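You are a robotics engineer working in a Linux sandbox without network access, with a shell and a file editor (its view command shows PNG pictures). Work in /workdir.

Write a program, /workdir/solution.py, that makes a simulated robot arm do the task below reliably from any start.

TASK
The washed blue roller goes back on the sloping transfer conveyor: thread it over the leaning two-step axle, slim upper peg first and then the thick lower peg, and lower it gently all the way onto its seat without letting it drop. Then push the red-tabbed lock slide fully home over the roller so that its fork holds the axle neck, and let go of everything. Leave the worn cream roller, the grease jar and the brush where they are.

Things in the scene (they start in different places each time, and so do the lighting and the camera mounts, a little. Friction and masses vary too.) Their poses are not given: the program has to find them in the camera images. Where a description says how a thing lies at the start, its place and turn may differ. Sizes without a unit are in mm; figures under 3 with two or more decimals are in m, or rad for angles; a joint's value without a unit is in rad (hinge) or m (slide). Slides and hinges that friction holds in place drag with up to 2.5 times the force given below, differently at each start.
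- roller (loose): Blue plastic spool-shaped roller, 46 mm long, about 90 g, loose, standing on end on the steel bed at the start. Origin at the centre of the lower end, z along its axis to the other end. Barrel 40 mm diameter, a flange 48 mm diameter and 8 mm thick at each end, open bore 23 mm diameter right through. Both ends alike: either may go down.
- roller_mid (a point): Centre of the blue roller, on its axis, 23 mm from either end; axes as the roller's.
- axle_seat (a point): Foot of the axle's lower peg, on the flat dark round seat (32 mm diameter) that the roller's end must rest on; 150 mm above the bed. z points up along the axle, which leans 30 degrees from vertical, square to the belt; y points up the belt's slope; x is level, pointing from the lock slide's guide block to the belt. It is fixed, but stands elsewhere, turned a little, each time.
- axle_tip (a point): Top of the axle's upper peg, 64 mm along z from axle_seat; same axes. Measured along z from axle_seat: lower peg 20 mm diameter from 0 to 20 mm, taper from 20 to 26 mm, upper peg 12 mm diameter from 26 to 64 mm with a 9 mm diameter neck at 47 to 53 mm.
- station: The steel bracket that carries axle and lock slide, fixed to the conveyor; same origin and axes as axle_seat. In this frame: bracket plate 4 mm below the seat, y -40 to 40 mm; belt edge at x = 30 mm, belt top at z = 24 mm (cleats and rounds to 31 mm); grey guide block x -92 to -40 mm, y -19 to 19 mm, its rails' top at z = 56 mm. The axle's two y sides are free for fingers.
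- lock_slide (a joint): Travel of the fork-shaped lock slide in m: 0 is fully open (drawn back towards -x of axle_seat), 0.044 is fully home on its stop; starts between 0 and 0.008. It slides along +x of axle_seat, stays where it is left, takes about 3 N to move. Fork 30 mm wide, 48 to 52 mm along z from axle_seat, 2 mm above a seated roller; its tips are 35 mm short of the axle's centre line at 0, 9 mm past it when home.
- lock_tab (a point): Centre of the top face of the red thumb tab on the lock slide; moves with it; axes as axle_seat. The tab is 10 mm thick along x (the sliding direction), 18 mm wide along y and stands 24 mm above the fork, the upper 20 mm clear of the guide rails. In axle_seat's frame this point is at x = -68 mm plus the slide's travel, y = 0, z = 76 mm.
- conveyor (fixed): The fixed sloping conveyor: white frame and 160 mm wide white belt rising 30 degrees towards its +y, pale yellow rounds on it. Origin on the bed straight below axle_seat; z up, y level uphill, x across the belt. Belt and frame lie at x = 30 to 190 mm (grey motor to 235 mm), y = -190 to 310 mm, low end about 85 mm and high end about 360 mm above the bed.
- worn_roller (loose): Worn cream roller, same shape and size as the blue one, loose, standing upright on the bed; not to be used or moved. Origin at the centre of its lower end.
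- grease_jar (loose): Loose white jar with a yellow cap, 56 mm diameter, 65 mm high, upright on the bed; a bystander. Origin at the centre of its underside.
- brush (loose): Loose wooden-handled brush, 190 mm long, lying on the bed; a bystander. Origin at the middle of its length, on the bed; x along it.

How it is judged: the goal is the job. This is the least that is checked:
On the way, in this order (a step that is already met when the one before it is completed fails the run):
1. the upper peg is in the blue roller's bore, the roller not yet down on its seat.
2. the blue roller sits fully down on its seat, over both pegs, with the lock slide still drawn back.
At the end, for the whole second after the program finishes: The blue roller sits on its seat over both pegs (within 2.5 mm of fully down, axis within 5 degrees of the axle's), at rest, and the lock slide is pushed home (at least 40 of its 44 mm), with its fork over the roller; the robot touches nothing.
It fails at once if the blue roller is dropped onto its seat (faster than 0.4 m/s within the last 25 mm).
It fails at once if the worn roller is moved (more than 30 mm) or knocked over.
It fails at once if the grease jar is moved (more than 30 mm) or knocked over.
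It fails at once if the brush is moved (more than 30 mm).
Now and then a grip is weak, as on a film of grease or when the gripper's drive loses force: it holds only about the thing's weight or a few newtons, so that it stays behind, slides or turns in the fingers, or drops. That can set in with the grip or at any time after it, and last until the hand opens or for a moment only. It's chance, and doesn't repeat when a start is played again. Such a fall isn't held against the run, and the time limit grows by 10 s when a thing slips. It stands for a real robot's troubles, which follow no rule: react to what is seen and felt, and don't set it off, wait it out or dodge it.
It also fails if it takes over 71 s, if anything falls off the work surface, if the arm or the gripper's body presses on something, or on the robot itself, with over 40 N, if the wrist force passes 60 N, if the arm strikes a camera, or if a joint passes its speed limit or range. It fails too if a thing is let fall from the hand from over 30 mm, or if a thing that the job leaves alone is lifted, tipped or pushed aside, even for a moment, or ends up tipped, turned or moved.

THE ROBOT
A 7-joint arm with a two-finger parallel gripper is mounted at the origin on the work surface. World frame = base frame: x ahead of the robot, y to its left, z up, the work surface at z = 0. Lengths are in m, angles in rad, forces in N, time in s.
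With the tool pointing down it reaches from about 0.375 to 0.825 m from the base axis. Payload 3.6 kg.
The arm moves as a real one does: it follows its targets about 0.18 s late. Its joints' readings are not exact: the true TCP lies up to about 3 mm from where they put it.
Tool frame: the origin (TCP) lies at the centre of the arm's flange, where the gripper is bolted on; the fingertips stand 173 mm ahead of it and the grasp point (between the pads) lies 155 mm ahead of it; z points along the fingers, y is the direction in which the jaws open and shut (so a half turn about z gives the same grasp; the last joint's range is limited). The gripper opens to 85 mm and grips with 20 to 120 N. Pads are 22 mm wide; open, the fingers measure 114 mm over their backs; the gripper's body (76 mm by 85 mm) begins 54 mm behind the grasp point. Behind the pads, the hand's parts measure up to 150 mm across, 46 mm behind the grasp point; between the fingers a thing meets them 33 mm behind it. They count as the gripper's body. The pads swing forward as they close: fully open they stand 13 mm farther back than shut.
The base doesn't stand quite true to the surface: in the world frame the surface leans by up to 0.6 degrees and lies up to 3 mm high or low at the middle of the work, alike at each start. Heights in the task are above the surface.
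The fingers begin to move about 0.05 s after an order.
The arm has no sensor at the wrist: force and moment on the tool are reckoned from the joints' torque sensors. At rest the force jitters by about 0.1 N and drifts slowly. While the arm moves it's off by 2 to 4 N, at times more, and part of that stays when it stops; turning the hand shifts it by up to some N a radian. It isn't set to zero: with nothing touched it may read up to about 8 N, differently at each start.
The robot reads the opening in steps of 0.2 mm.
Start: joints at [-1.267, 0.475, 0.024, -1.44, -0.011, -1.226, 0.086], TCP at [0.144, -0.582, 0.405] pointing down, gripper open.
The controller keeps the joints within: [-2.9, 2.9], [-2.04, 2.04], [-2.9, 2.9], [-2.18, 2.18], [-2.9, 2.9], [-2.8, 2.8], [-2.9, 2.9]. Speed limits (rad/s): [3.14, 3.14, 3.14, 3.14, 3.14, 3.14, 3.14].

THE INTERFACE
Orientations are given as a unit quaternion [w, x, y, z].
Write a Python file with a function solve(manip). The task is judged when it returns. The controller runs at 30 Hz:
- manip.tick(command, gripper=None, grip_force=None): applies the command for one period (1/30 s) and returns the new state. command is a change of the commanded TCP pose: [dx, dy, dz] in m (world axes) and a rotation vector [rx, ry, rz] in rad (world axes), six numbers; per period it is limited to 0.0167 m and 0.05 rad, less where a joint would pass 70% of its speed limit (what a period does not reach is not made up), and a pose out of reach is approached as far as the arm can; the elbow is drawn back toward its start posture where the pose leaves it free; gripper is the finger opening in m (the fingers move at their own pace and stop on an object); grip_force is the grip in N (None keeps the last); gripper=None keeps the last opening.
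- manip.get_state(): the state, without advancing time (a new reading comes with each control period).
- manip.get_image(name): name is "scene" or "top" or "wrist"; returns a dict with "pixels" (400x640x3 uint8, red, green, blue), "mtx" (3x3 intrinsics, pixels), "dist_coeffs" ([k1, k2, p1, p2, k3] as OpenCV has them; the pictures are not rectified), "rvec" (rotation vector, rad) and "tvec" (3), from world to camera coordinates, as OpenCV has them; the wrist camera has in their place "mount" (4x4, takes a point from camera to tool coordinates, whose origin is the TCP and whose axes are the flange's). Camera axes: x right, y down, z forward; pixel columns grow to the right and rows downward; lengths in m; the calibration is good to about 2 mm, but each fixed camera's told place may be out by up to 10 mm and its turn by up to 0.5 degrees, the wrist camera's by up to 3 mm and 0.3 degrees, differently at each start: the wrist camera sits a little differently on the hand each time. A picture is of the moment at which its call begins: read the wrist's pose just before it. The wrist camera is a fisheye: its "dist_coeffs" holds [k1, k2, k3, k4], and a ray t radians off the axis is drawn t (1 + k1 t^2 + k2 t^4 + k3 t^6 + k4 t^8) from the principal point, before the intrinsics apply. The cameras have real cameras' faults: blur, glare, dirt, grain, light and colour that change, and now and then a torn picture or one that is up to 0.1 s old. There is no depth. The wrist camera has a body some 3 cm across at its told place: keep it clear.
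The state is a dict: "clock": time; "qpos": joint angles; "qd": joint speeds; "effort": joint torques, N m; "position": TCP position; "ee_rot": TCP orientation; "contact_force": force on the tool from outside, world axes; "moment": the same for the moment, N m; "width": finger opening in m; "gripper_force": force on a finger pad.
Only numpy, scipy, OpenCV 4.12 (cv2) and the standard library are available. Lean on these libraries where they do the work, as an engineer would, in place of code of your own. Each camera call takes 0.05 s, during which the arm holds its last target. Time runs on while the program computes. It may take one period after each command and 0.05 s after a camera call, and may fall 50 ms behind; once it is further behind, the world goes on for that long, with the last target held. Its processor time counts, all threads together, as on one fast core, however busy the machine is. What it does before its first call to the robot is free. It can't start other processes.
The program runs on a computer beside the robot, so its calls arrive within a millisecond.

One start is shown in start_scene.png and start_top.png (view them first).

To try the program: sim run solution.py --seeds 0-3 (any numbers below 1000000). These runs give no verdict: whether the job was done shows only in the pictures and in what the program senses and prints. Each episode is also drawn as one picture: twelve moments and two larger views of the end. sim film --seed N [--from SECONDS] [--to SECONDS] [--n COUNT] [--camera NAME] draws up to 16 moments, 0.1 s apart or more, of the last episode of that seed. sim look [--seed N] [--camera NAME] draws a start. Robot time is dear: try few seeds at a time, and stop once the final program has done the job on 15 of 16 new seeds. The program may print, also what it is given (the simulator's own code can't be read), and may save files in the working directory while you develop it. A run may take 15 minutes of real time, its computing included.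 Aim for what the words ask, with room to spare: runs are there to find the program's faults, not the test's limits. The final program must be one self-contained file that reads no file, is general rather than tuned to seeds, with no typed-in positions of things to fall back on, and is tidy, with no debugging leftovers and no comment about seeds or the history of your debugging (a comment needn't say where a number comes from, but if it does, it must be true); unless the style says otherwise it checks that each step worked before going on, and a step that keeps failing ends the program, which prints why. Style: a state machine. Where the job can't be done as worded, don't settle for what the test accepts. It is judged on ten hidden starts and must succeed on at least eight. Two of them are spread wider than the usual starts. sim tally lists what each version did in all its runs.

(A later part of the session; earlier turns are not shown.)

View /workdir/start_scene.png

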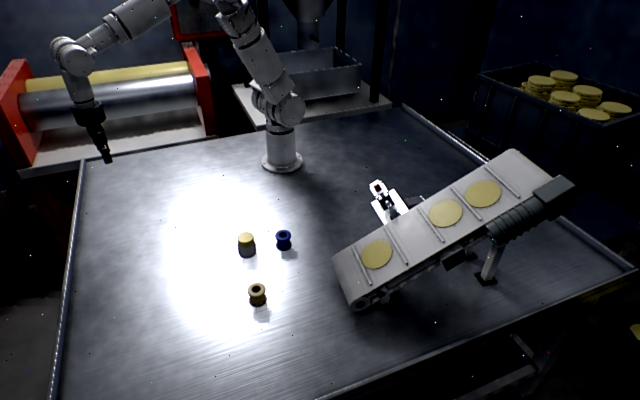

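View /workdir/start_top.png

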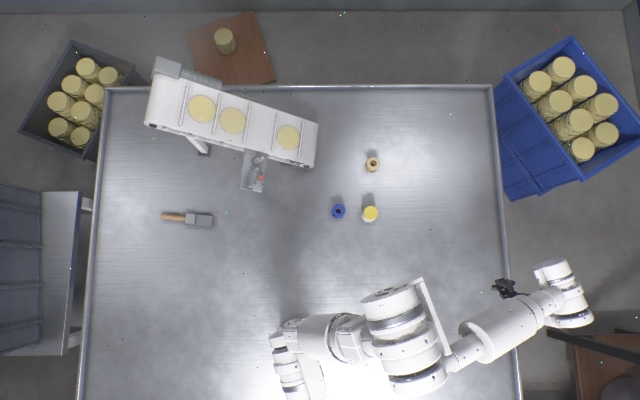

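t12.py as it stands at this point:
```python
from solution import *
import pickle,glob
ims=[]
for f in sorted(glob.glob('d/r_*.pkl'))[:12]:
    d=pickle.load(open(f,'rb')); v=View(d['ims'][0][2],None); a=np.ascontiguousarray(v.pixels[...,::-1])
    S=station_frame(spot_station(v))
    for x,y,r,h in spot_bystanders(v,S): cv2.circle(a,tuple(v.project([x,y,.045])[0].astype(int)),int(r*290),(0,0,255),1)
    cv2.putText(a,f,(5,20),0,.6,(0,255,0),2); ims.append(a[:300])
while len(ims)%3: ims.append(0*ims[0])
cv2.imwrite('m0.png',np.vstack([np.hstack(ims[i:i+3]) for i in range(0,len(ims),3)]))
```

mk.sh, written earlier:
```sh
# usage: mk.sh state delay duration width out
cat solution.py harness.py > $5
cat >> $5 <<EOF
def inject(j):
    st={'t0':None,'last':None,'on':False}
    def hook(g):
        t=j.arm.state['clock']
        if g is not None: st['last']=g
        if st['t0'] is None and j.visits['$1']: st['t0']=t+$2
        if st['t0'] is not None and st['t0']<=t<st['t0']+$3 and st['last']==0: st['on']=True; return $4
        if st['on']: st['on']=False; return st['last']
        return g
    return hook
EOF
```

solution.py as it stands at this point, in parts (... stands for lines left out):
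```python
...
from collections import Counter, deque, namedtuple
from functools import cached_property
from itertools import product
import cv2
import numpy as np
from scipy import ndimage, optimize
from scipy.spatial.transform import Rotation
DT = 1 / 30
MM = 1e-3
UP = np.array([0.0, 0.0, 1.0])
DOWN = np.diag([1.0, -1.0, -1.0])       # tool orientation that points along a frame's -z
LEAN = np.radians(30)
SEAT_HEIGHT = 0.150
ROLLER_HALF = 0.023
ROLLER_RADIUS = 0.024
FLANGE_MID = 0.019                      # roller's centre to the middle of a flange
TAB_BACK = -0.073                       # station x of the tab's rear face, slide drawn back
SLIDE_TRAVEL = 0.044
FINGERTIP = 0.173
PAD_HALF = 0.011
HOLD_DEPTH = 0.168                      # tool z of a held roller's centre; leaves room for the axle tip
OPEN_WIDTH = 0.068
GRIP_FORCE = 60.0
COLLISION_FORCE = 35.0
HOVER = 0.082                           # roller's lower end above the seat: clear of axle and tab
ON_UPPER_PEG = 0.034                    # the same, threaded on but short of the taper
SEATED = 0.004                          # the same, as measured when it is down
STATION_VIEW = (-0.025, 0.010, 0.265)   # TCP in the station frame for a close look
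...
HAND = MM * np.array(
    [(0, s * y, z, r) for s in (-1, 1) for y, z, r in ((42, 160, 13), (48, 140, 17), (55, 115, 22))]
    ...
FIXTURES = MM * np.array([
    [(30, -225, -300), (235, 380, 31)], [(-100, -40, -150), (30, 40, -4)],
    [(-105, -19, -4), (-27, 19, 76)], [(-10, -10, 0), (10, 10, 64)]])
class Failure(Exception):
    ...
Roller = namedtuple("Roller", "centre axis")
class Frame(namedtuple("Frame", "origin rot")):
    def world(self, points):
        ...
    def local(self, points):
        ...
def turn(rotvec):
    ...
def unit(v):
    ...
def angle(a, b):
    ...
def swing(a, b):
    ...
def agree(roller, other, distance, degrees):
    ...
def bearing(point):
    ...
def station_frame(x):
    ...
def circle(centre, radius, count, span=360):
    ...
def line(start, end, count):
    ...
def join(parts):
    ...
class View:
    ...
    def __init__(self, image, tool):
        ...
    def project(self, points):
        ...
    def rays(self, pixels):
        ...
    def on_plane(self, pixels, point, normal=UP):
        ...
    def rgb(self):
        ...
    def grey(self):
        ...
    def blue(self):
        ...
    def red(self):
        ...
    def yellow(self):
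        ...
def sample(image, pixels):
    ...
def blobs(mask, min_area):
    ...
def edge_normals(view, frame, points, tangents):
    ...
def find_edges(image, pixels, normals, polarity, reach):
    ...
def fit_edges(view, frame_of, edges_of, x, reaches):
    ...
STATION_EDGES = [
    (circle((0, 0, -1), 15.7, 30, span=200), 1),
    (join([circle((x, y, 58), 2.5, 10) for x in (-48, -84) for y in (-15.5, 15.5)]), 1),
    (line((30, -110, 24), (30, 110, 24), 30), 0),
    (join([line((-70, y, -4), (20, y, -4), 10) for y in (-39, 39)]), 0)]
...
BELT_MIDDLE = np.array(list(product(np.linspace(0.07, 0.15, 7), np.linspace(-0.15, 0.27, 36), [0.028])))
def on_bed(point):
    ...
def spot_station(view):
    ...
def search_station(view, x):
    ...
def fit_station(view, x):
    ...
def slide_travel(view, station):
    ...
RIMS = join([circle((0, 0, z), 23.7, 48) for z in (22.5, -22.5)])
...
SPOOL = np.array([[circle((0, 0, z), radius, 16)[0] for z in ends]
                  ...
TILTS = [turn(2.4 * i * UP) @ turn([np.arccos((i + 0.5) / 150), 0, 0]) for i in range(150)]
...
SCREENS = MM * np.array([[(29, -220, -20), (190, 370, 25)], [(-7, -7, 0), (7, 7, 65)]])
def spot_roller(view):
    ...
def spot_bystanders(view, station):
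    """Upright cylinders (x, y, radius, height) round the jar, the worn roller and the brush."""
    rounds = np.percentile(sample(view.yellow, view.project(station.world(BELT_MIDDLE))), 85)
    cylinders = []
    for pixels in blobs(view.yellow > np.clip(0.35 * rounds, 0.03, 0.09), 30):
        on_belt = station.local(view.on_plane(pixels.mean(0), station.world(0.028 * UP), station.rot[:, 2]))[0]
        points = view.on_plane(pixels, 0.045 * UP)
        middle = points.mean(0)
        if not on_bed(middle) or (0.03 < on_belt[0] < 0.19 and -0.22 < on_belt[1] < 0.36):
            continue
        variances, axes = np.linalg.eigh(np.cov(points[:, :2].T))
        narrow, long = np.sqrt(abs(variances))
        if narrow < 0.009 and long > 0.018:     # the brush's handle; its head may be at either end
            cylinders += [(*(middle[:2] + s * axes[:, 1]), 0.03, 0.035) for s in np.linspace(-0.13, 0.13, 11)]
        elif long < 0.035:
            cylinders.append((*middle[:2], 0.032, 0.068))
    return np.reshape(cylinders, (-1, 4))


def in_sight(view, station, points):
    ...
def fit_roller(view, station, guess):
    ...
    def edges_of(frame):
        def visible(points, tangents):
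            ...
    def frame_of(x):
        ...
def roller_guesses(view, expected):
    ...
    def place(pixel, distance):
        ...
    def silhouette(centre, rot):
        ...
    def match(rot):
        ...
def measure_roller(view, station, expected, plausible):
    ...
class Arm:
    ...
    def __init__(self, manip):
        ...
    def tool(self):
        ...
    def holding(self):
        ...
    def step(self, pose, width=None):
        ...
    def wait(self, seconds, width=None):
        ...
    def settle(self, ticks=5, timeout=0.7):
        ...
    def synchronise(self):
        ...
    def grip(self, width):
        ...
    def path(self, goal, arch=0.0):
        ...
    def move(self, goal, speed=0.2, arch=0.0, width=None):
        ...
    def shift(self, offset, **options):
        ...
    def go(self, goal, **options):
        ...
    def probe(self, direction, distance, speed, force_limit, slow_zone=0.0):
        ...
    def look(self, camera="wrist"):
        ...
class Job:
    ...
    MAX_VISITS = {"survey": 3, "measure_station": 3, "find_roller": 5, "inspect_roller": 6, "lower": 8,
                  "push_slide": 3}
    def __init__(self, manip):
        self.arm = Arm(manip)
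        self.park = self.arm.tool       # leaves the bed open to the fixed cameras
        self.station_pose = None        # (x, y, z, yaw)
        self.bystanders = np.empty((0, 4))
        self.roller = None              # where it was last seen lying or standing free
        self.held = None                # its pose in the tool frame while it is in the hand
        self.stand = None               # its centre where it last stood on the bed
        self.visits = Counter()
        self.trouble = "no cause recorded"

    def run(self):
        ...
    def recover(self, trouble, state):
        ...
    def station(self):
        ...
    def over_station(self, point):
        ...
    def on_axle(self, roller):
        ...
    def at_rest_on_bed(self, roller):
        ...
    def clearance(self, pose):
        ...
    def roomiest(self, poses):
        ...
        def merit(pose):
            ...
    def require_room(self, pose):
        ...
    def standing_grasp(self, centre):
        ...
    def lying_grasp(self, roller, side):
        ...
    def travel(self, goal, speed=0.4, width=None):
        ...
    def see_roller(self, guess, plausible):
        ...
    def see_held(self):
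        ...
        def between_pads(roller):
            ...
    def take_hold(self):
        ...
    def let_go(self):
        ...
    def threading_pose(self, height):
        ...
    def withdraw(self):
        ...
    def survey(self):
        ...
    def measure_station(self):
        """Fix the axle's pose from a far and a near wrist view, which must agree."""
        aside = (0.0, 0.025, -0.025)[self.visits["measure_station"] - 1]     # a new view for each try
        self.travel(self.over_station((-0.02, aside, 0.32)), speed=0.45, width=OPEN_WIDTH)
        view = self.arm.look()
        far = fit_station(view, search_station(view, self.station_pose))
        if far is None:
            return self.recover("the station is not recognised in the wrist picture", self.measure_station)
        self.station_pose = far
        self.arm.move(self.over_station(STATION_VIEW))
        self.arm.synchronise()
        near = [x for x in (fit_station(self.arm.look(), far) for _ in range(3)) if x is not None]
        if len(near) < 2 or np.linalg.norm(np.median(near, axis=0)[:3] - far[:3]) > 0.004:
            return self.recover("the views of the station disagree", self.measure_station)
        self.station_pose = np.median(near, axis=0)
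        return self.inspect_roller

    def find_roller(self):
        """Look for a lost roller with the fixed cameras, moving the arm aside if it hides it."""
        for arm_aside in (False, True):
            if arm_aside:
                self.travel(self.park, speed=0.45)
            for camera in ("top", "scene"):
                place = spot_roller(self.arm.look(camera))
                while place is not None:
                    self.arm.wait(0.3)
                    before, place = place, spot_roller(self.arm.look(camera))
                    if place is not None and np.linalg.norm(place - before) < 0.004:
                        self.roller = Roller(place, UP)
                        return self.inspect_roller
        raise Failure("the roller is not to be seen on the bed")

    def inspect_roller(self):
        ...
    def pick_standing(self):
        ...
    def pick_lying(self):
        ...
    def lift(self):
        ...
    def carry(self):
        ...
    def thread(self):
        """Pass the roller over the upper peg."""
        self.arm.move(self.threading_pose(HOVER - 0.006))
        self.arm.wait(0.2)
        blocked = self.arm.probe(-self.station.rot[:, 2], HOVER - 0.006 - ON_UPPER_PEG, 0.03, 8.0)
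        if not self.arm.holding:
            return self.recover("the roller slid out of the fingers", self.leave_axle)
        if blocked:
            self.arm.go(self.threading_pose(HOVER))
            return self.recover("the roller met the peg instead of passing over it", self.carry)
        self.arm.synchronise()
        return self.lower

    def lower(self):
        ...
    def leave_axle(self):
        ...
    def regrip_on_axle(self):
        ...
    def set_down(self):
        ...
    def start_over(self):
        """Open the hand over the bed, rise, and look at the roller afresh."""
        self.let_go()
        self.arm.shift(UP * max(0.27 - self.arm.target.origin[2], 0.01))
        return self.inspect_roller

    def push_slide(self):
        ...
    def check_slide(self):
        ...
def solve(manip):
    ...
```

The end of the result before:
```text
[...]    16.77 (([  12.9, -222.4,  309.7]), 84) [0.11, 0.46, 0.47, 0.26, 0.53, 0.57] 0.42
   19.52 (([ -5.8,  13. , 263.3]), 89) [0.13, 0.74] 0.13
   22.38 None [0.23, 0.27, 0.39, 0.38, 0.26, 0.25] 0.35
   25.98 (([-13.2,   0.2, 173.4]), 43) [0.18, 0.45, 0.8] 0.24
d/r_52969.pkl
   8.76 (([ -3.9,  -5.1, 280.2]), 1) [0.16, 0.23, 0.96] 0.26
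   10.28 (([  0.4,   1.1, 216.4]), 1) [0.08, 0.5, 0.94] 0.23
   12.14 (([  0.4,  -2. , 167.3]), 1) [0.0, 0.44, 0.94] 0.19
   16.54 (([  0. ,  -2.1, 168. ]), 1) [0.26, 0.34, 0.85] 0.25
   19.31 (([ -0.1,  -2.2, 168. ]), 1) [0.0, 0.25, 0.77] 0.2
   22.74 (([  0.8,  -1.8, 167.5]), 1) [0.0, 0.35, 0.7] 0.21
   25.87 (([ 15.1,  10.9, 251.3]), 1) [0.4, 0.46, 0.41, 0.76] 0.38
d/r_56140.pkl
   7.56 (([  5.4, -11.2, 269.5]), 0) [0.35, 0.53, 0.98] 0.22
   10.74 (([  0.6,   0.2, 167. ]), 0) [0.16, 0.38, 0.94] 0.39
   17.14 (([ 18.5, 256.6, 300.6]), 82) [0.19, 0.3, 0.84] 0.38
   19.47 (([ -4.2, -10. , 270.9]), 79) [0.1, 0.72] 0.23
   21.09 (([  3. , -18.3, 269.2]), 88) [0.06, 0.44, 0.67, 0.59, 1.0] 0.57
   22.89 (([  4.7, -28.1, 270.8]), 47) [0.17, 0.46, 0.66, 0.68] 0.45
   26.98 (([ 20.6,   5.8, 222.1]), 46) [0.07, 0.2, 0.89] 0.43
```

```bash
cd /workdir; sh mk.sh carry 0.7 0.4 0.06 devA.py; sh mk.sh lift 0.0 3.0 0.05 devB.py;  sh mk.sh thread 0.3 0.4 0.06 devC.py; (sim run devA.py --seeds 20; sim run devB.py --seeds 23; sim run devC.py --seeds 24) | cut -c1-170
```

```text
seed 20: ran (63.62 s, 0.57 s of it while the program computed)
  peaks (forces smoothed over 0.04 s; joint_speed as a share of its limit): {'wrist_N': 19.49, 'joint_speed': 0.72}
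  printed:
      0.0 s  survey
      0.0 s  measure_station
      5.6 s  inspect_roller
                tool [  5.4 -11.2 269.4] 0.3 st [-145.8 -388.2   72.7] w 68.0 0 [0.98, 0.98, 0.99, 0.99, 0.33, 0.98, 0.98]
      7.6 s  pick_standing
                tool [  0.1   0.5 221.3] 0.2 st [-145.4 -387.6   74.5] w 68.0 0 [0.99, 0.99]
     10.8 s  lift
                tool [  0.5   0.2 167.1] 0.3 st [-145.3 -387.2   75.8] w 45.9 59 [0.94, 0.94]
                tool [  0.4   0.2 167.5] 0.4 st [-145.  -381.5   85.1] w 45.7 61 [0.94, 0.95]
     12.7 s  carry
             the roller fell on the way
     14.9 s  leave_axle
                none [0.32, 0.32, 0.87, 0.85, 0.45, 0.85, 0.2, 0.32, 0.85, 0.83, 0.87, 0.47, 0.26, 0.36, 0.85, 0.87, 0.85, 0.85, 0.19, 0.33, 0.85, 0.85, 0.38, 0.85]
             the roller is not on the axle
     17.6 s  find_roller
     18.1 s  inspect_roller
                tool [ -2.7 -10.8 269.5] 86.9 st [   3.3 -233.   -16.9] w 68.0 0 [0.31, 0.61, 1.0, 1.0]
     19.8 s  pick_lying
                tool [ 15.8   5.7 225.2] 43.6 st [   9.8 -235.3  -14.4] w 68.0 0 [0.65, 0.82, 0.86]
     28.1 s  set_down
                tool [ 13.4   0.  168.9] 43.6 st [ -18.  -231.1   17.9] w 45.6 61 [0.95, 0.93]
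     33.3 s  start_over
     34.8 s  inspect_roller
                tool [ -3.1  -0.9 270.3] 0.1 st [-148.7 -388.9   73.1] w 68.0 0 [1.0, 1.0]
     38.8 s  pick_standing
                tool [  0.9   1.5 221.1] 0.5 st [-148.4 -388.7   74.6] w 68.0 0 [1.0, 1.0]
     42.5 s  lift
                tool [  0.5   0.2 166.7] 0.1 st [-147.9 -387.9   75.9] w 45.6 61 [0.88, 0.89]
                tool [  0.5   0.2 166.8] 0.0 st [-147.8 -382.1   85.8] w 45.4 61 [0.84, 0.84]
     44.4 s  carry
                tool [  0.5   0.3 166.5] 0.4 st [ -0.3   0.3 105.1] w 45.4 61 [0.94, 0.91]
     46.5 s  thread
     49.3 s  lower
                tool [  0.4   0.3 166.5] 0.8 st [ 0.   0.2 57. ] w 45.4 61 [0.9, 0.91]
     52.6 s  lower
                tool [  0.1   0.1 165.9] 1.8 st [ 0.1 -0.8 23.8] w 45.4 62 [0.78, 0.83]
     52.6 s  leave_axle
                tool [ 14.6  11.4 250.9] 1.1 st [-0.3 -1.4 23.9] w 68.0 0 [0.93, 0.96]
     55.4 s  push_slide
     62.2 s  check_slide
    Done: the roller is on its seat and the slide is home (44.2 mm).
    key 56140 station [548.3 184.4 152.8] 1.3 stand [ 408.3 -192.7   23.1] by 15 q max [1.3 0.9 0.9 2.2 2.  1.4 2.5] q6 -0.16
seed 20 drawn, picture: /workdir/pics/film_19_20.png
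1 run
seed 23: ran (39.62 s, 0.07 s of it while the program computed)
  peaks (forces smoothed over 0.04 s; joint_speed as a share of its limit): {'wrist_N': 17.66, 'joint_speed': 0.29}
  printed:
      0.0 s  survey
      0.1 s  measure_station
      5.2 s  inspect_roller
                tool [ -0.2   4.4 265.4] 0.4 st [  98.1 -319.8   37.1] w 68.0 0 [0.93, 0.91, 0.91, 0.91, 0.99, 0.99]
      7.4 s  pick_standing
                tool [  0.1   0.6 222.5] 0.5 st [  98.1 -319.8   37.4] w 68.0 0 [0.99, 0.98]
     10.7 s  lift
                tool [ -0.    0.4 167.7] 0.3 st [  98.  -319.8   38.2] w 45.6 60 [0.88, 0.88]
                tool [ -0.2  -0.4 178.9] 0.5 st [  97.5 -319.4   37.9] w 50.0 0 [0.94, 0.93]
             the roller slips in the fingers
     11.6 s  set_down
                tool [ -0.2  -0.4 179.1] 0.5 st [  97.5 -319.4   37.9] w 50.0 0 [0.92, 0.95]
     12.4 s  start_over
     13.7 s  inspect_roller
                tool [  0.1   0.4 268. ] 0.3 st [  98.5 -319.7   37.2] w 68.0 0 [0.99, 0.99]
     14.7 s  pick_standing
                tool [ -0.4  -0.1 222.9] 0.5 st [  98.4 -319.8   37.6] w 68.0 0 [0.98, 0.98]
     17.8 s  lift
                tool [ -0.4   0.4 168. ] 0.4 st [  98.6 -320.    38.5] w 45.6 60 [0.88, 0.88]
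                tool [ -0.8   0.3 168.6] 0.6 st [  97.7 -314.9   47. ] w 45.6 61 [0.89, 0.89]
     19.8 s  carry
                tool [ -0.4   0.6 167.9] 0.5 st [  0.5   0.2 105.5] w 45.6 61 [0.87, 0.87]
     21.7 s  thread
     25.1 s  lower
                tool [ -0.4   0.5 167.9] 0.4 st [ 0.  -0.1 56.8] w 45.6 61 [0.76, 0.76]
     28.6 s  lower
                tool [ -1.    0.3 168.2] 1.1 st [-0.2 -1.2 22.8] w 45.6 62 [0.82, 0.81]
     28.6 s  leave_axle
                tool [ 14.7  11.6 252.1] 0.8 st [-0.1 -1.5 23.1] w 68.0 0 [0.96, 0.96]
     31.4 s  push_slide
     38.2 s  check_slide
    Done: the roller is on its seat and the slide is home (44.0 mm).
    key 44215 station [552.5  94.5 153.6] -9.3 stand [ 602.  -213.2   26.3] by 17 q max [1.3 0.8 0.4 1.9 0.6 1.3 1. ] q6 -0.84
seed 23 drawn, picture: /workdir/pics/film_20_23.png
1 run
seed 24: ran (34.42 s, 0.05 s of it while the program computed)
  peaks (forces smoothed over 0.04 s; joint_speed as a share of its limit): {'wrist_N': 21.57, 'joint_speed': 0.33}
  printed:
      0.0 s  survey
      0.0 s  measure_station
      5.7 s  inspect_roller
                tool [  9.4 -11.8 270.6] 0.8 st [   0.6 -458.5  113.2] w 68.0 0 [0.83, 0.78, 0.78, 0.78, 0.37, 0.95, 0.96]
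      9.2 s  pick_standing
                tool [  0.8   0.3 220.5] 0.9 st [  -0.2 -458.2  114.4] w 68.0 0 [0.99, 0.99]
     12.8 s  lift
                tool [  0.6  -2.4 166.7] 0.9 st [   1.3 -458.4  115.8] w 45.9 59 [0.85, 0.87]
                tool [  0.5  -2.3 167.2] 0.8 st [   0.8 -452.6  125.1] w 45.7 61 [0.87, 0.85]
     14.7 s  carry
                tool [  0.8  -2.5 166.7] 1.0 st [  0.8   0.2 105.7] w 45.7 61 [0.78, 0.79]
     17.9 s  thread
     20.9 s  lower
                tool [  0.9  -0.8 183. ] 4.7 st [-1.3  0.6 39.3] w 45.0 62 [0.28, 0.68, 0.71]
     23.6 s  lower
                tool [ -0.4  -1.1 183.6] 5.1 st [-0.9 -0.7 22.5] w 45.0 62 [0.85, 0.83]
     23.7 s  leave_axle
                tool [ 11.2   6.2 256.9] 1.3 st [-1.2 -0.8 20.9] w 68.0 0 [0.84, 0.84]
     26.7 s  push_slide
     33.0 s  check_slide
    Done: the roller is on its seat and the slide is home (44.0 mm).
    key 12275 station [515.9 233.2 151.6] 0.8 stand [ 521.7 -220.7   21.6] by 13 q max [1.3 0.7 0.4 1.9 0.7 1.2 1.4] q6 -0.73
seed 24 drawn, picture: /workdir/pics/film_21_24.png
1 run
```

```bash
cd /workdir; sim film --seed 20 --from 19 --to 40 --n 16; python3 - <<'E'
import pickle,numpy as np
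np.set_printoptions(precision=2,suppress=True,linewidth=200)
L=pickle.load(open(f'd/r_56140.pkl','rb'))['log']
for l in L[::12]:
    if 19<l[0]<40: print(l[0].round(2),(l[1:4]*1e3).round(),l[4:7].round(),l[9:16])
E
ls -t pics | head -1; cp pics/$(ls -t pics | head -1) m.png
```

View /workdir/m.png

```text
picture: /workdir/pics/part_0_20.png
19.09 [558. -10. 308.] [-2. -3. -1.] [ 0.05  0.49 -0.   -1.68  0.06 -0.96 -0.11]
19.49 [560. -19. 292.] [-2. -3. -0.] [ 0.06  0.52 -0.02 -1.69  0.01 -0.93 -0.1 ]
20.05 [560. -19. 291.] [-1. -3.  1.] [ 0.06  0.52 -0.02 -1.69  0.01 -0.92 -0.1 ]
20.45 [530. -25. 264.] [ 0. -5.  1.] [ 0.03  0.48 -0.   -1.85  0.07 -0.68 -0.23]
20.85 [462. -55. 212.] [-2. -3. -1.] [-0.36  0.41  0.31 -2.16  0.54 -0.19 -0.91]
21.25 [442. -62. 201.] [-0. -5. -3.] [-0.49  0.43  0.35 -2.18  1.16 -0.17 -1.66]
21.65 [441. -62. 200.] [-2. -4. -3.] [-0.49  0.43  0.34 -2.18  1.24 -0.19 -1.75]
22.05 [441. -61. 200.] [-2. -5. -1.] [-0.48  0.43  0.33 -2.18  1.25 -0.19 -1.75]
22.45 [442. -61. 200.] [-2. -5. -2.] [-0.47  0.43  0.31 -2.18  1.26 -0.2  -1.76]
22.85 [434. -61. 193.] [ 0. -5. -3.] [-0.4   0.46  0.15 -2.17  1.54 -0.32 -2.09]
23.25 [410. -71. 171.] [ 1. -6. -2.] [ 0.02  0.67 -0.54 -2.18  1.9  -0.85 -2.45]
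23.65 [405. -72. 171.] [ 0. -5. -3.] [ 0.13  0.76 -0.71 -2.18  1.95 -1.01 -2.47]
24.2 [403. -74. 171.] [-0. -5. -4.] [ 0.13  0.76 -0.71 -2.18  1.95 -1.01 -2.47]
24.6 [410. -75. 166.] [-1. -4. -2.] [ 0.12  0.77 -0.7  -2.17  1.96 -1.01 -2.46]
25.0 [416. -75. 163.] [-2. -5. -3.] [ 0.12  0.78 -0.7  -2.15  1.96 -1.01 -2.46]
25.4 [420. -74. 158.] [-1. -5. -4.] [ 0.12  0.79 -0.69 -2.15  1.98 -1.01 -2.46]
25.8 [430. -70. 148.] [ 0. -5. -1.] [ 0.13  0.82 -0.67 -2.13  2.01 -1.   -2.47]
26.2 [440. -65. 137.] [-2. -6. -3.] [ 0.13  0.85 -0.66 -2.11  2.04 -1.   -2.47]
26.6 [442. -64. 135.] [ 0. -4. -2.] [ 0.13  0.85 -0.65 -2.11  2.04 -1.   -2.47]
27.0 [443. -64. 135.] [-1. -4.  7.] [ 0.13  0.85 -0.65 -2.11  2.04 -1.   -2.47]
27.4 [433. -67. 143.] [-0. -4. -3.] [ 0.13  0.83 -0.67 -2.12  2.01 -1.   -2.47]
27.8 [418. -75. 161.] [-1. -2. -3.] [ 0.13  0.79 -0.71 -2.15  1.97 -1.02 -2.45]
28.3 [416. -75. 163.] [ 1. -4. -3.] [ 0.13  0.79 -0.71 -2.15  1.97 -1.02 -2.45]
28.7 [415. -76. 168.] [ 0. -4. -3.] [ 0.13  0.77 -0.72 -2.15  1.94 -1.   -2.41]
29.1 [414. -88. 198.] [ 0. -2. -3.] [ 0.16  0.7  -0.75 -2.11  1.79 -0.93 -2.14]
29.5 [ 411. -114.  252.] [-1. -4. -2.] [ 0.22  0.61 -0.84 -2.02  1.48 -0.92 -1.57]
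29.9 [ 409. -149.  300.] [-0. -1. -1.] [ 0.22  0.6  -0.93 -1.89  1.19 -1.07 -0.95]
30.3 [ 403. -194.  314.] [1. 1. 0.] [ 0.08  0.62 -0.89 -1.79  1.02 -1.26 -0.45]
30.7 [ 399. -236.  282.] [-1. -1. -1.] [-0.12  0.7  -0.76 -1.73  0.96 -1.39 -0.09]
31.1 [ 396. -269.  228.] [-0. -3.  0.] [-0.29  0.79 -0.62 -1.69  0.95 -1.43  0.16]
31.5 [ 392. -290.  186.] [ 4. -3.  1.] [-0.42  0.85 -0.49 -1.68  0.92 -1.42  0.32]
31.9 [ 393. -297.  166.] [ 3. -4.  1.] [-0.5   0.85 -0.38 -1.67  0.88 -1.38  0.4 ]
32.3 [ 392. -297.  166.] [ 2. -2.  0.] [-0.56  0.82 -0.3  -1.69  0.83 -1.33  0.43]
32.7 [ 392. -297.  161.] [ 3. -1.  1.] [-0.61  0.81 -0.22 -1.71  0.79 -1.29  0.46]
33.1 [ 392. -297.  157.] [ 1. -3.  9.] [-0.65  0.8  -0.15 -1.72  0.76 -1.26  0.48]
33.5 [ 393. -296.  156.] [ 3. -4.  2.] [-0.68  0.78 -0.09 -1.73  0.73 -1.23  0.51]
33.9 [ 393. -296.  157.] [ 3. -5.  2.] [-0.72  0.77 -0.05 -1.74  0.7  -1.21  0.53]
34.3 [ 391. -298.  189.] [ 2. -2.  0.] [-0.74  0.71 -0.01 -1.74  0.67 -1.25  0.59]
34.7 [ 391. -297.  255.] [ 2. -3.  4.] [-0.75  0.59  0.01 -1.72  0.64 -1.35  0.69]
35.1 [ 393. -296.  270.] [ 3. -4.  3.] [-0.77  0.57  0.04 -1.72  0.62 -1.37  0.71]
35.5 [ 393. -294.  271.] [ 5. -2.  2.] [-0.78  0.56  0.07 -1.72  0.59 -1.36  0.68]
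35.9 [ 393. -286.  273.] [ 2. -2.  3.] [-0.78  0.54  0.12 -1.74  0.5  -1.34  0.54]
36.3 [ 396. -269.  277.] [ 3. -3.  2.] [-0.75  0.51  0.17 -1.78  0.35 -1.3   0.3 ]
36.7 [ 400. -246.  281.] [ 0. -1.  1.] [-0.69  0.45  0.21 -1.84  0.2  -1.2   0.  ]
37.1 [ 406. -221.  286.] [-1. -3.  1.] [-0.62  0.39  0.24 -1.92  0.05 -1.06 -0.29]
37.5 [ 410. -203.  289.] [-1. -4. -2.] [-0.56  0.34  0.24 -1.99 -0.04 -0.92 -0.51]
37.9 [ 411. -194.  291.] [-2. -4. -1.] [-0.52  0.32  0.22 -2.02 -0.08 -0.83 -0.65]
38.3 [ 411. -192.  292.] [-1. -2.  0.] [-0.48  0.32  0.18 -2.03 -0.08 -0.81 -0.69]
38.7 [ 411. -192.  292.] [-0. -4. -1.] [-0.45  0.32  0.14 -2.02 -0.06 -0.81 -0.71]
39.2 [ 412. -192.  289.] [-1. -4.  1.] [-0.42  0.33  0.11 -2.01 -0.05 -0.8  -0.72]
39.6 [ 410. -192.  260.] [-3. -3. -0.] [-0.4   0.38  0.08 -2.04 -0.04 -0.72 -0.73]
part_0_20.png
```

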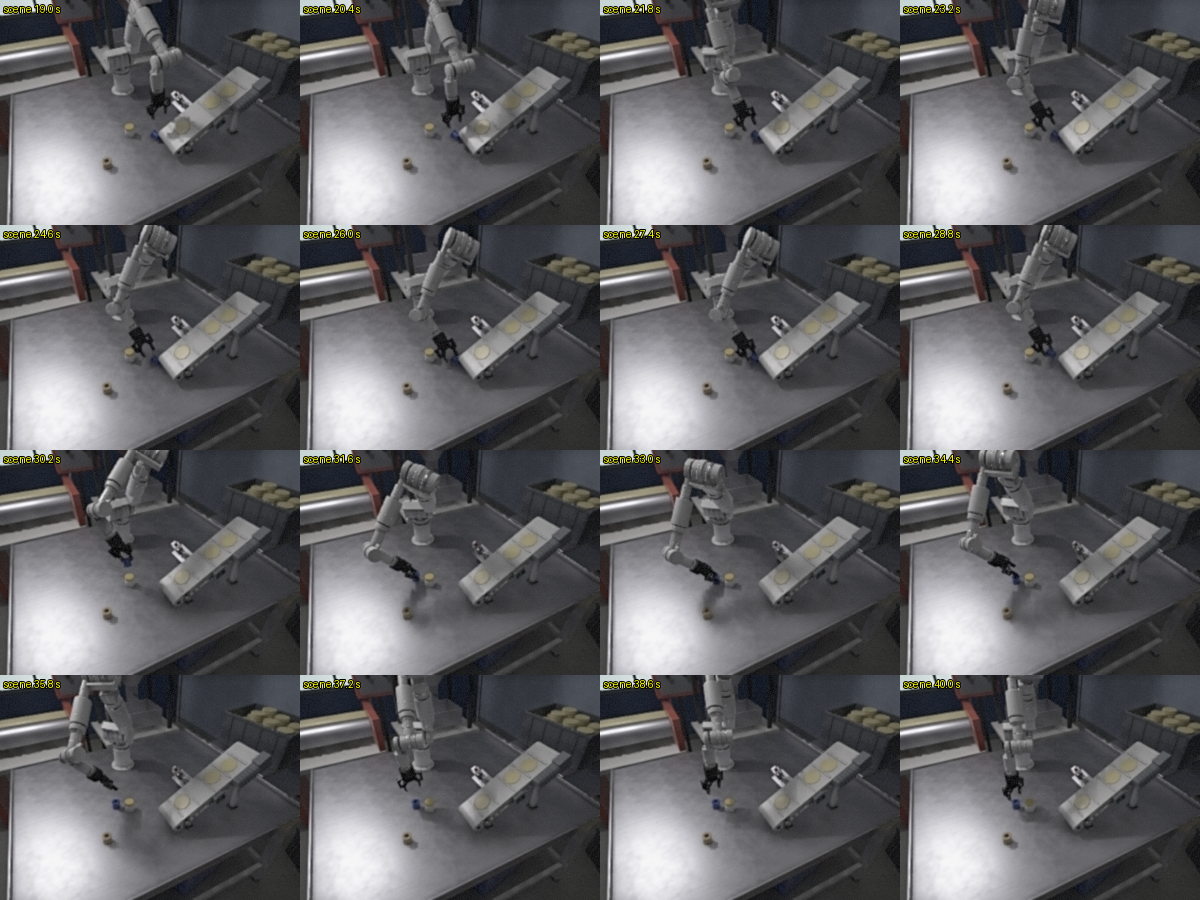

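```bash
cd /workdir; cat > t12.py <<'E'
from solution import *
import pickle,glob
for f in sorted(glob.glob('d/r_*.pkl')):
    d=pickle.load(open(f,'rb')); v=View(d['ims'][0][2],None)
    S=station_frame(spot_station(v)); rounds = np.percentile(sample(v.yellow, v.project(S.world(BELT_MIDDLE))), 85); th=np.clip(0.35 * rounds, 0.03, 0.09)
    o=[]
    for p in blobs(v.yellow>th,30):
        m=v.on_plane(p,.045*UP).mean(0); b=S.local(v.on_plane(p.mean(0), S.world(0.028 * UP), S.rot[:, 2]))[0]
        if on_bed(m) and not (0.03 < b[0] < 0.19 and -0.22 < b[1] < 0.36): o.append((*m[:2].round(2).tolist(),len(p),round(float(sample(v.yellow,p).max()/th),1)))
    print(f,round(th,3),o)
E
python3 t12.py
```

```text
d/r_12275.pkl 0.09 [(0.59, -0.31, 220, 5.1), (0.47, -0.28, 199, 2.7), (0.38, 0.42, 93, 1.9)]
d/r_16432.pkl 0.075 [(0.6, -0.28, 209, 5.3), (0.47, -0.29, 187, 2.3), (0.43, 0.36, 70, 1.6)]
d/r_1708.pkl 0.083 [(0.46, -0.28, 226, 4.8), (0.55, -0.21, 171, 2.4), (0.42, 0.41, 132, 1.8)]
d/r_17216.pkl 0.09 [(0.14, 0.5, 12610, 1.1), (0.59, -0.28, 205, 4.8), (0.44, -0.13, 170, 2.2), (0.39, 0.39, 60, 1.3)]
d/r_18434.pkl 0.067 [(0.59, -0.25, 176, 4.5), (0.44, -0.15, 138, 2.1), (0.4, 0.4, 138, 2.5)]
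d/r_25951.pkl 0.083 [(0.43, -0.14, 225, 5.2), (0.49, -0.32, 193, 2.6), (0.45, 0.4, 41, 1.3)]
d/r_35287.pkl 0.077 [(0.45, -0.24, 212, 5.3), (0.53, -0.24, 153, 2.7), (0.4, 0.36, 125, 2.2)]
d/r_43239.pkl 0.073 [(0.48, -0.1, 200, 4.9), (0.46, 0.39, 119, 2.2), (0.61, -0.27, 117, 1.8)]
d/r_44215.pkl 0.075 [(0.46, -0.28, 169, 3.5), (0.44, 0.36, 143, 2.8), (0.46, -0.09, 121, 1.9), (0.65, 0.27, 36, 1.3)]
d/r_45708.pkl 0.03 [(0.5, -0.29, 226, 8.2), (0.43, 0.37, 192, 4.7), (0.4, -0.14, 122, 2.1)]
d/r_47300.pkl 0.09 [(0.61, -0.26, 215, 5.0), (0.45, -0.14, 158, 1.8), (0.44, 0.41, 118, 2.0)]
d/r_52404.pkl 0.09 [(0.46, -0.12, 218, 4.6), (0.48, -0.26, 184, 2.7), (0.41, 0.39, 126, 2.0)]
d/r_52969.pkl 0.09 [(0.43, -0.16, 227, 5.3), (0.6, -0.28, 194, 2.8), (0.4, 0.44, 151, 2.3)]
d/r_56140.pkl 0.09 [(0.19, -0.3, 606, 1.1), (0.17, -0.49, 325, 1.2), (0.15, -0.4, 256, 1.1), (0.47, -0.14, 205, 4.9), (0.62, -0.32, 185, 2.5), (0.42, 0.35, 129, 2.2)]
```

```bash
cd /workdir; python3 - <<'E'
s=open('solution.py').read()
def rep(a,b):
    global s
    assert s.count(a)==1,(a,s.count(a)); s=s.replace(a,b)
rep('''    cylinders = []
    for pixels in blobs(view.yellow > np.clip(0.35 * rounds, 0.03, 0.09), 30):
''','''    colour_cast = cv2.resize(ndimage.median_filter(view.yellow[::8, ::8], 9), view.yellow.shape[::-1])
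    cylinders = []
    for pixels in blobs(view.yellow - colour_cast > np.clip(0.35 * rounds, 0.03, 0.08), 30):
''')
rep('''                while place is not None:
                    self.arm.wait(0.3)
''','''                for _ in range(15):     # it may still be rolling
                    if place is None:
                        break
                    self.arm.wait(0.3)
''')
rep('''            return self.recover("the roller met the peg instead of passing over it", self.carry)
''','''            self.misses += 1
            return self.recover("the roller met the peg instead of passing over it",
                                self.carry if self.misses < 2 else self.set_down)
''')
rep('''        """Open the hand over the bed, rise, and look at the roller afresh."""
''','''        """Open the hand over the bed, rise, and look afresh at the roller, and at the axle if it was missed."""
''')
rep('''0.01))
        return self.inspect_roller
''','''0.01))
        doubtful, self.misses = self.misses >= 2, 0
        return self.measure_station if doubtful else self.inspect_roller
''')
rep('''        self.visits = Counter()
''','''        self.misses = 0                 # times the bore has missed the peg
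        self.visits = Counter()
''')
open('solution.py','w').write(s)
E
python3 - <<'E'
import sys; sys.path.insert(0,'/workdir')
from solution import *
import pickle,glob
for f in sorted(glob.glob('/workdir/d/r_*.pkl')):
    d=pickle.load(open(f,'rb')); v=View(d['ims'][0][2],None); b=spot_bystanders(v,station_frame(spot_station(v))); print(f[-12:],b[b[:,3]>.05,:2].round(2).tolist(),(b[:,3]<.05).sum())
E
cat solution.py harness.py > devD.py; cat >> devD.py <<'E'
def inject(j):
    ms,ps=j.measure_station,j.push_slide; n=[0,0]
    def measure_station():
        r=ms(); n[0]+=1
        if n[0]==1: j.station_pose[:3]+=j.station.rot[:,1]*-.013
        return r
    def push_slide():
        n[1]+=1
        return j.regrip_on_axle if n[1]==1 else ps()
    j.measure_station=measure_station; j.push_slide=push_slide
E
sh mk.sh carry 1.15 0.4 0.06 devA.py; (sim run devD.py --seeds 25; sim run devA.py --seeds 26-27) | cut -c1-150
```

```text
/r_12275.pkl [[0.59, -0.31], [0.47, -0.28]] 11
/r_16432.pkl [[0.6, -0.28], [0.47, -0.29]] 11
d/r_1708.pkl [[0.46, -0.28], [0.55, -0.21]] 11
/r_17216.pkl [[0.14, -0.29], [0.59, -0.28], [0.44, -0.13], [0.39, 0.37]] 0
/r_18434.pkl [[0.59, -0.25], [0.44, -0.15]] 11
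/r_25951.pkl [[0.43, -0.14], [0.49, -0.32]] 0
/r_35287.pkl [[0.45, -0.24], [0.53, -0.24]] 11
/r_43239.pkl [[0.48, -0.1], [0.61, -0.27]] 11
/r_44215.pkl [[0.46, -0.28], [0.46, -0.09]] 11
/r_45708.pkl [[0.5, -0.29], [0.4, -0.14]] 11
/r_47300.pkl [[0.61, -0.26], [0.45, -0.14]] 11
/r_52404.pkl [[0.45, -0.12], [0.48, -0.26]] 11
/r_52969.pkl [[0.43, -0.16], [0.6, -0.28]] 11
/r_56140.pkl [[0.47, -0.14], [0.62, -0.32]] 11
seed 25: ran (63.22 s, 0.08 s of it while the program computed)
  peaks (forces smoothed over 0.04 s; joint_speed as a share of its limit): {'wrist_N': 19.81, 'joint_speed': 0.2}
  printed:
      0.0 s  survey
      0.0 s  measure_station
      4.8 s  inspect_roller
                tool [  0.4  -9.3 265.6] 1.0 st [ -15.6 -410.6   96.1] w 68.0 0 [0.89, 0.93, 0.96, 0.95, 1.0, 1.0]
      7.1 s  pick_standing
                tool [ -0.1   3.2 222.1] 0.9 st [ -16.2 -410.8   96.7] w 68.0 0 [1.0, 1.0]
     10.4 s  lift
                tool [ -0.2  -1.9 168.2] 1.1 st [ -15.2 -409.5   96.3] w 45.7 59 [0.95, 0.95]
                tool [ -0.3  -1.8 168.7] 0.8 st [ -15.9 -403.9  104.9] w 45.6 61 [0.94, 0.95]
     12.3 s  carry
                tool [ -0.2  -1.7 168.5] 1.0 st [ -0.2   0.3 106.3] w 45.6 61 [0.88, 0.87]
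     14.4 s  thread
             the roller met the peg instead of passing over it
     16.9 s  carry
                tool [ -0.1  -1.7 168.4] 1.0 st [  0.2   0.2 105.7] w 45.6 61 [0.89, 0.88]
     17.5 s  thread
             the roller met the peg instead of passing over it
     20.1 s  set_down
                tool [ -0.1  -1.5 168.2] 1.0 st [ -0.1  -2.  106.3] w 45.6 61 [0.89, 0.88]
     23.8 s  start_over
     25.1 s  measure_station
     29.6 s  inspect_roller
                tool [  0.4  -0.9 267.4] 1.0 st [ -14.5 -423.4   96.1] w 68.0 0 [0.92, 0.93, 0.93, 0.91, 1.0, 1.0]
     31.9 s  pick_standing
                tool [  0.2   0.5 221.3] 0.9 st [ -15.  -423.5   96.5] w 68.0 0 [1.0, 1.0]
     35.4 s  lift
                tool [  0.2  -1.8 166.9] 1.2 st [ -13.8 -421.8   96.2] w 45.7 46 [0.95, 0.95]
                tool [  0.2  -1.8 166.9] 1.2 st [ -14.1 -415.9  106.7] w 46.3 26 [0.94, 0.94]
     37.4 s  carry
                tool [  0.1  -1.7 167. ] 1.0 st [ -0.3   0.1 106.2] w 46.3 26 [0.89, 0.9]
     39.5 s  thread
     42.6 s  lower
                tool [  0.7  -1.7 166.5] 0.9 st [-0.1 -0.1 56.9] w 46.3 26 [0.84, 0.83]
     46.2 s  lower
                tool [ -0.5  -2.  165.4] 0.8 st [-0.7 -1.4 23.3] w 45.6 60 [0.79, 0.83]
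     46.2 s  leave_axle
                tool [ 14.1  12.  251.9] 0.5 st [-0.2 -1.5 23.4] w 68.0 0 [0.97, 0.99]
     49.0 s  push_slide
     49.0 s  regrip_on_axle
     52.0 s  lower
                tool [ -2.2  -1.7 169. ] 0.7 st [-1.6  0.1 23.1] w 45.4 62 [0.84, 0.86]
     52.1 s  leave_axle
                tool [ 14.1  11.7 252. ] 0.5 st [-0.2 -1.5 23.4] w 68.0 0 [0.97, 0.97]
     54.8 s  push_slide
     61.8 s  check_slide
    Done: the roller is on its seat and the slide is home (43.2 mm).
    key 22145 station [487.7  10.2 152.6] -2.6 stand [ 454.2 -403.8   24.4] by 13 q max [1.3 0.7 0.4 1.9 0.5 1.4 0.5] q6 -0.79
seed 25 drawn, picture: /workdir/pics/film_22_25.png
1 run
seed 26: ran (18.27 s, 0.33 s of it while the program computed)
  peaks (forces smoothed over 0.04 s; joint_speed as a share of its limit): {'wrist_N': 15.65, 'joint_speed': 0.21}
  printed:
      0.0 s  survey
      0.0 s  measure_station
      5.2 s  inspect_roller
                tool [  7.6  -5.6 267.9] 0.6 st [  -7.  -348.7   52. ] w 68.0 0 [1.0, 0.97, 0.94, 0.96, 0.37, 1.0, 1.0]
      6.9 s  pick_standing
                tool [ -0.    0.6 222.1] 0.7 st [  -7.2 -348.7   53.3] w 68.0 0 [1.0, 1.0]
     10.0 s  lift
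                tool [ -0.2  -0.6 168.2] 0.7 st [  -7.  -348.1   53.6] w 45.9 59 [0.96, 0.99]
                tool [ -0.2  -0.5 168.4] 0.6 st [  -7.6 -342.6   62.3] w 45.7 61 [0.96, 0.96]
     11.9 s  carry
                none [0.17, 0.35, 0.81, 0.51, 0.83, 0.43, 0.17, 0.47, 0.62, 0.58, 0.48, 0.46, 0.1, 0.7, 0.39, 0.48, 0.37, 0.44, 0.16, 0.21, 0.35, 0.47
             the roller is not recognised in the hand
     14.1 s  set_down
             the roller fell
     14.1 s  start_over
     15.3 s  inspect_roller
                tool [-64.7 -41.4 272.8] 88.6 st [ -42.2 -291.7   15.7] w 68.0 0 [0.12, 0.39, 0.99, 1.0]
     16.9 s  pick_lying
    Stopped: there is no room for the hand at the roller
    key 28179 station [526.3  85.2 152.8] 5.8 stand [ 552.4 -242.5   24.7] by 14 q max [1.3 0.7 0.4 1.8 0.4 1.4 0.3] q6 -0.79
seed 27: stopped at 0.30 s: the program stopped with an error, or used up its computing time (0.3 s)
  peaks (forces smoothed over 0.04 s; joint_speed as a share of its limit): {'wrist_N': 0.09, 'joint_speed': 0.0}
  printed:
    Traceback (most recent call last):
      File "/workdir/devA.py", line 972, in solve
        print('key',key,'station',j.station_pose[:3]*1e3,round(np.degrees(j.station_pose[3]),1),'stand',j.stand*1e3 if j.stand is not None else None,'
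                                                                                                                                                      
    IndexError: too many indices for array: array is 1-dimensional, but 2 were indexed
      0.0 s  survey
             the fixed cameras do not show the blue roller
      0.1 s  survey
             the fixed cameras do not show the blue roller
      0.1 s  survey
             the fixed cameras do not show the blue roller
    Stopped: step 'survey' keeps failing: the fixed cameras do not show the blue roller
seed 26 drawn, picture: /workdir/pics/film_24_26.png
2 run
```

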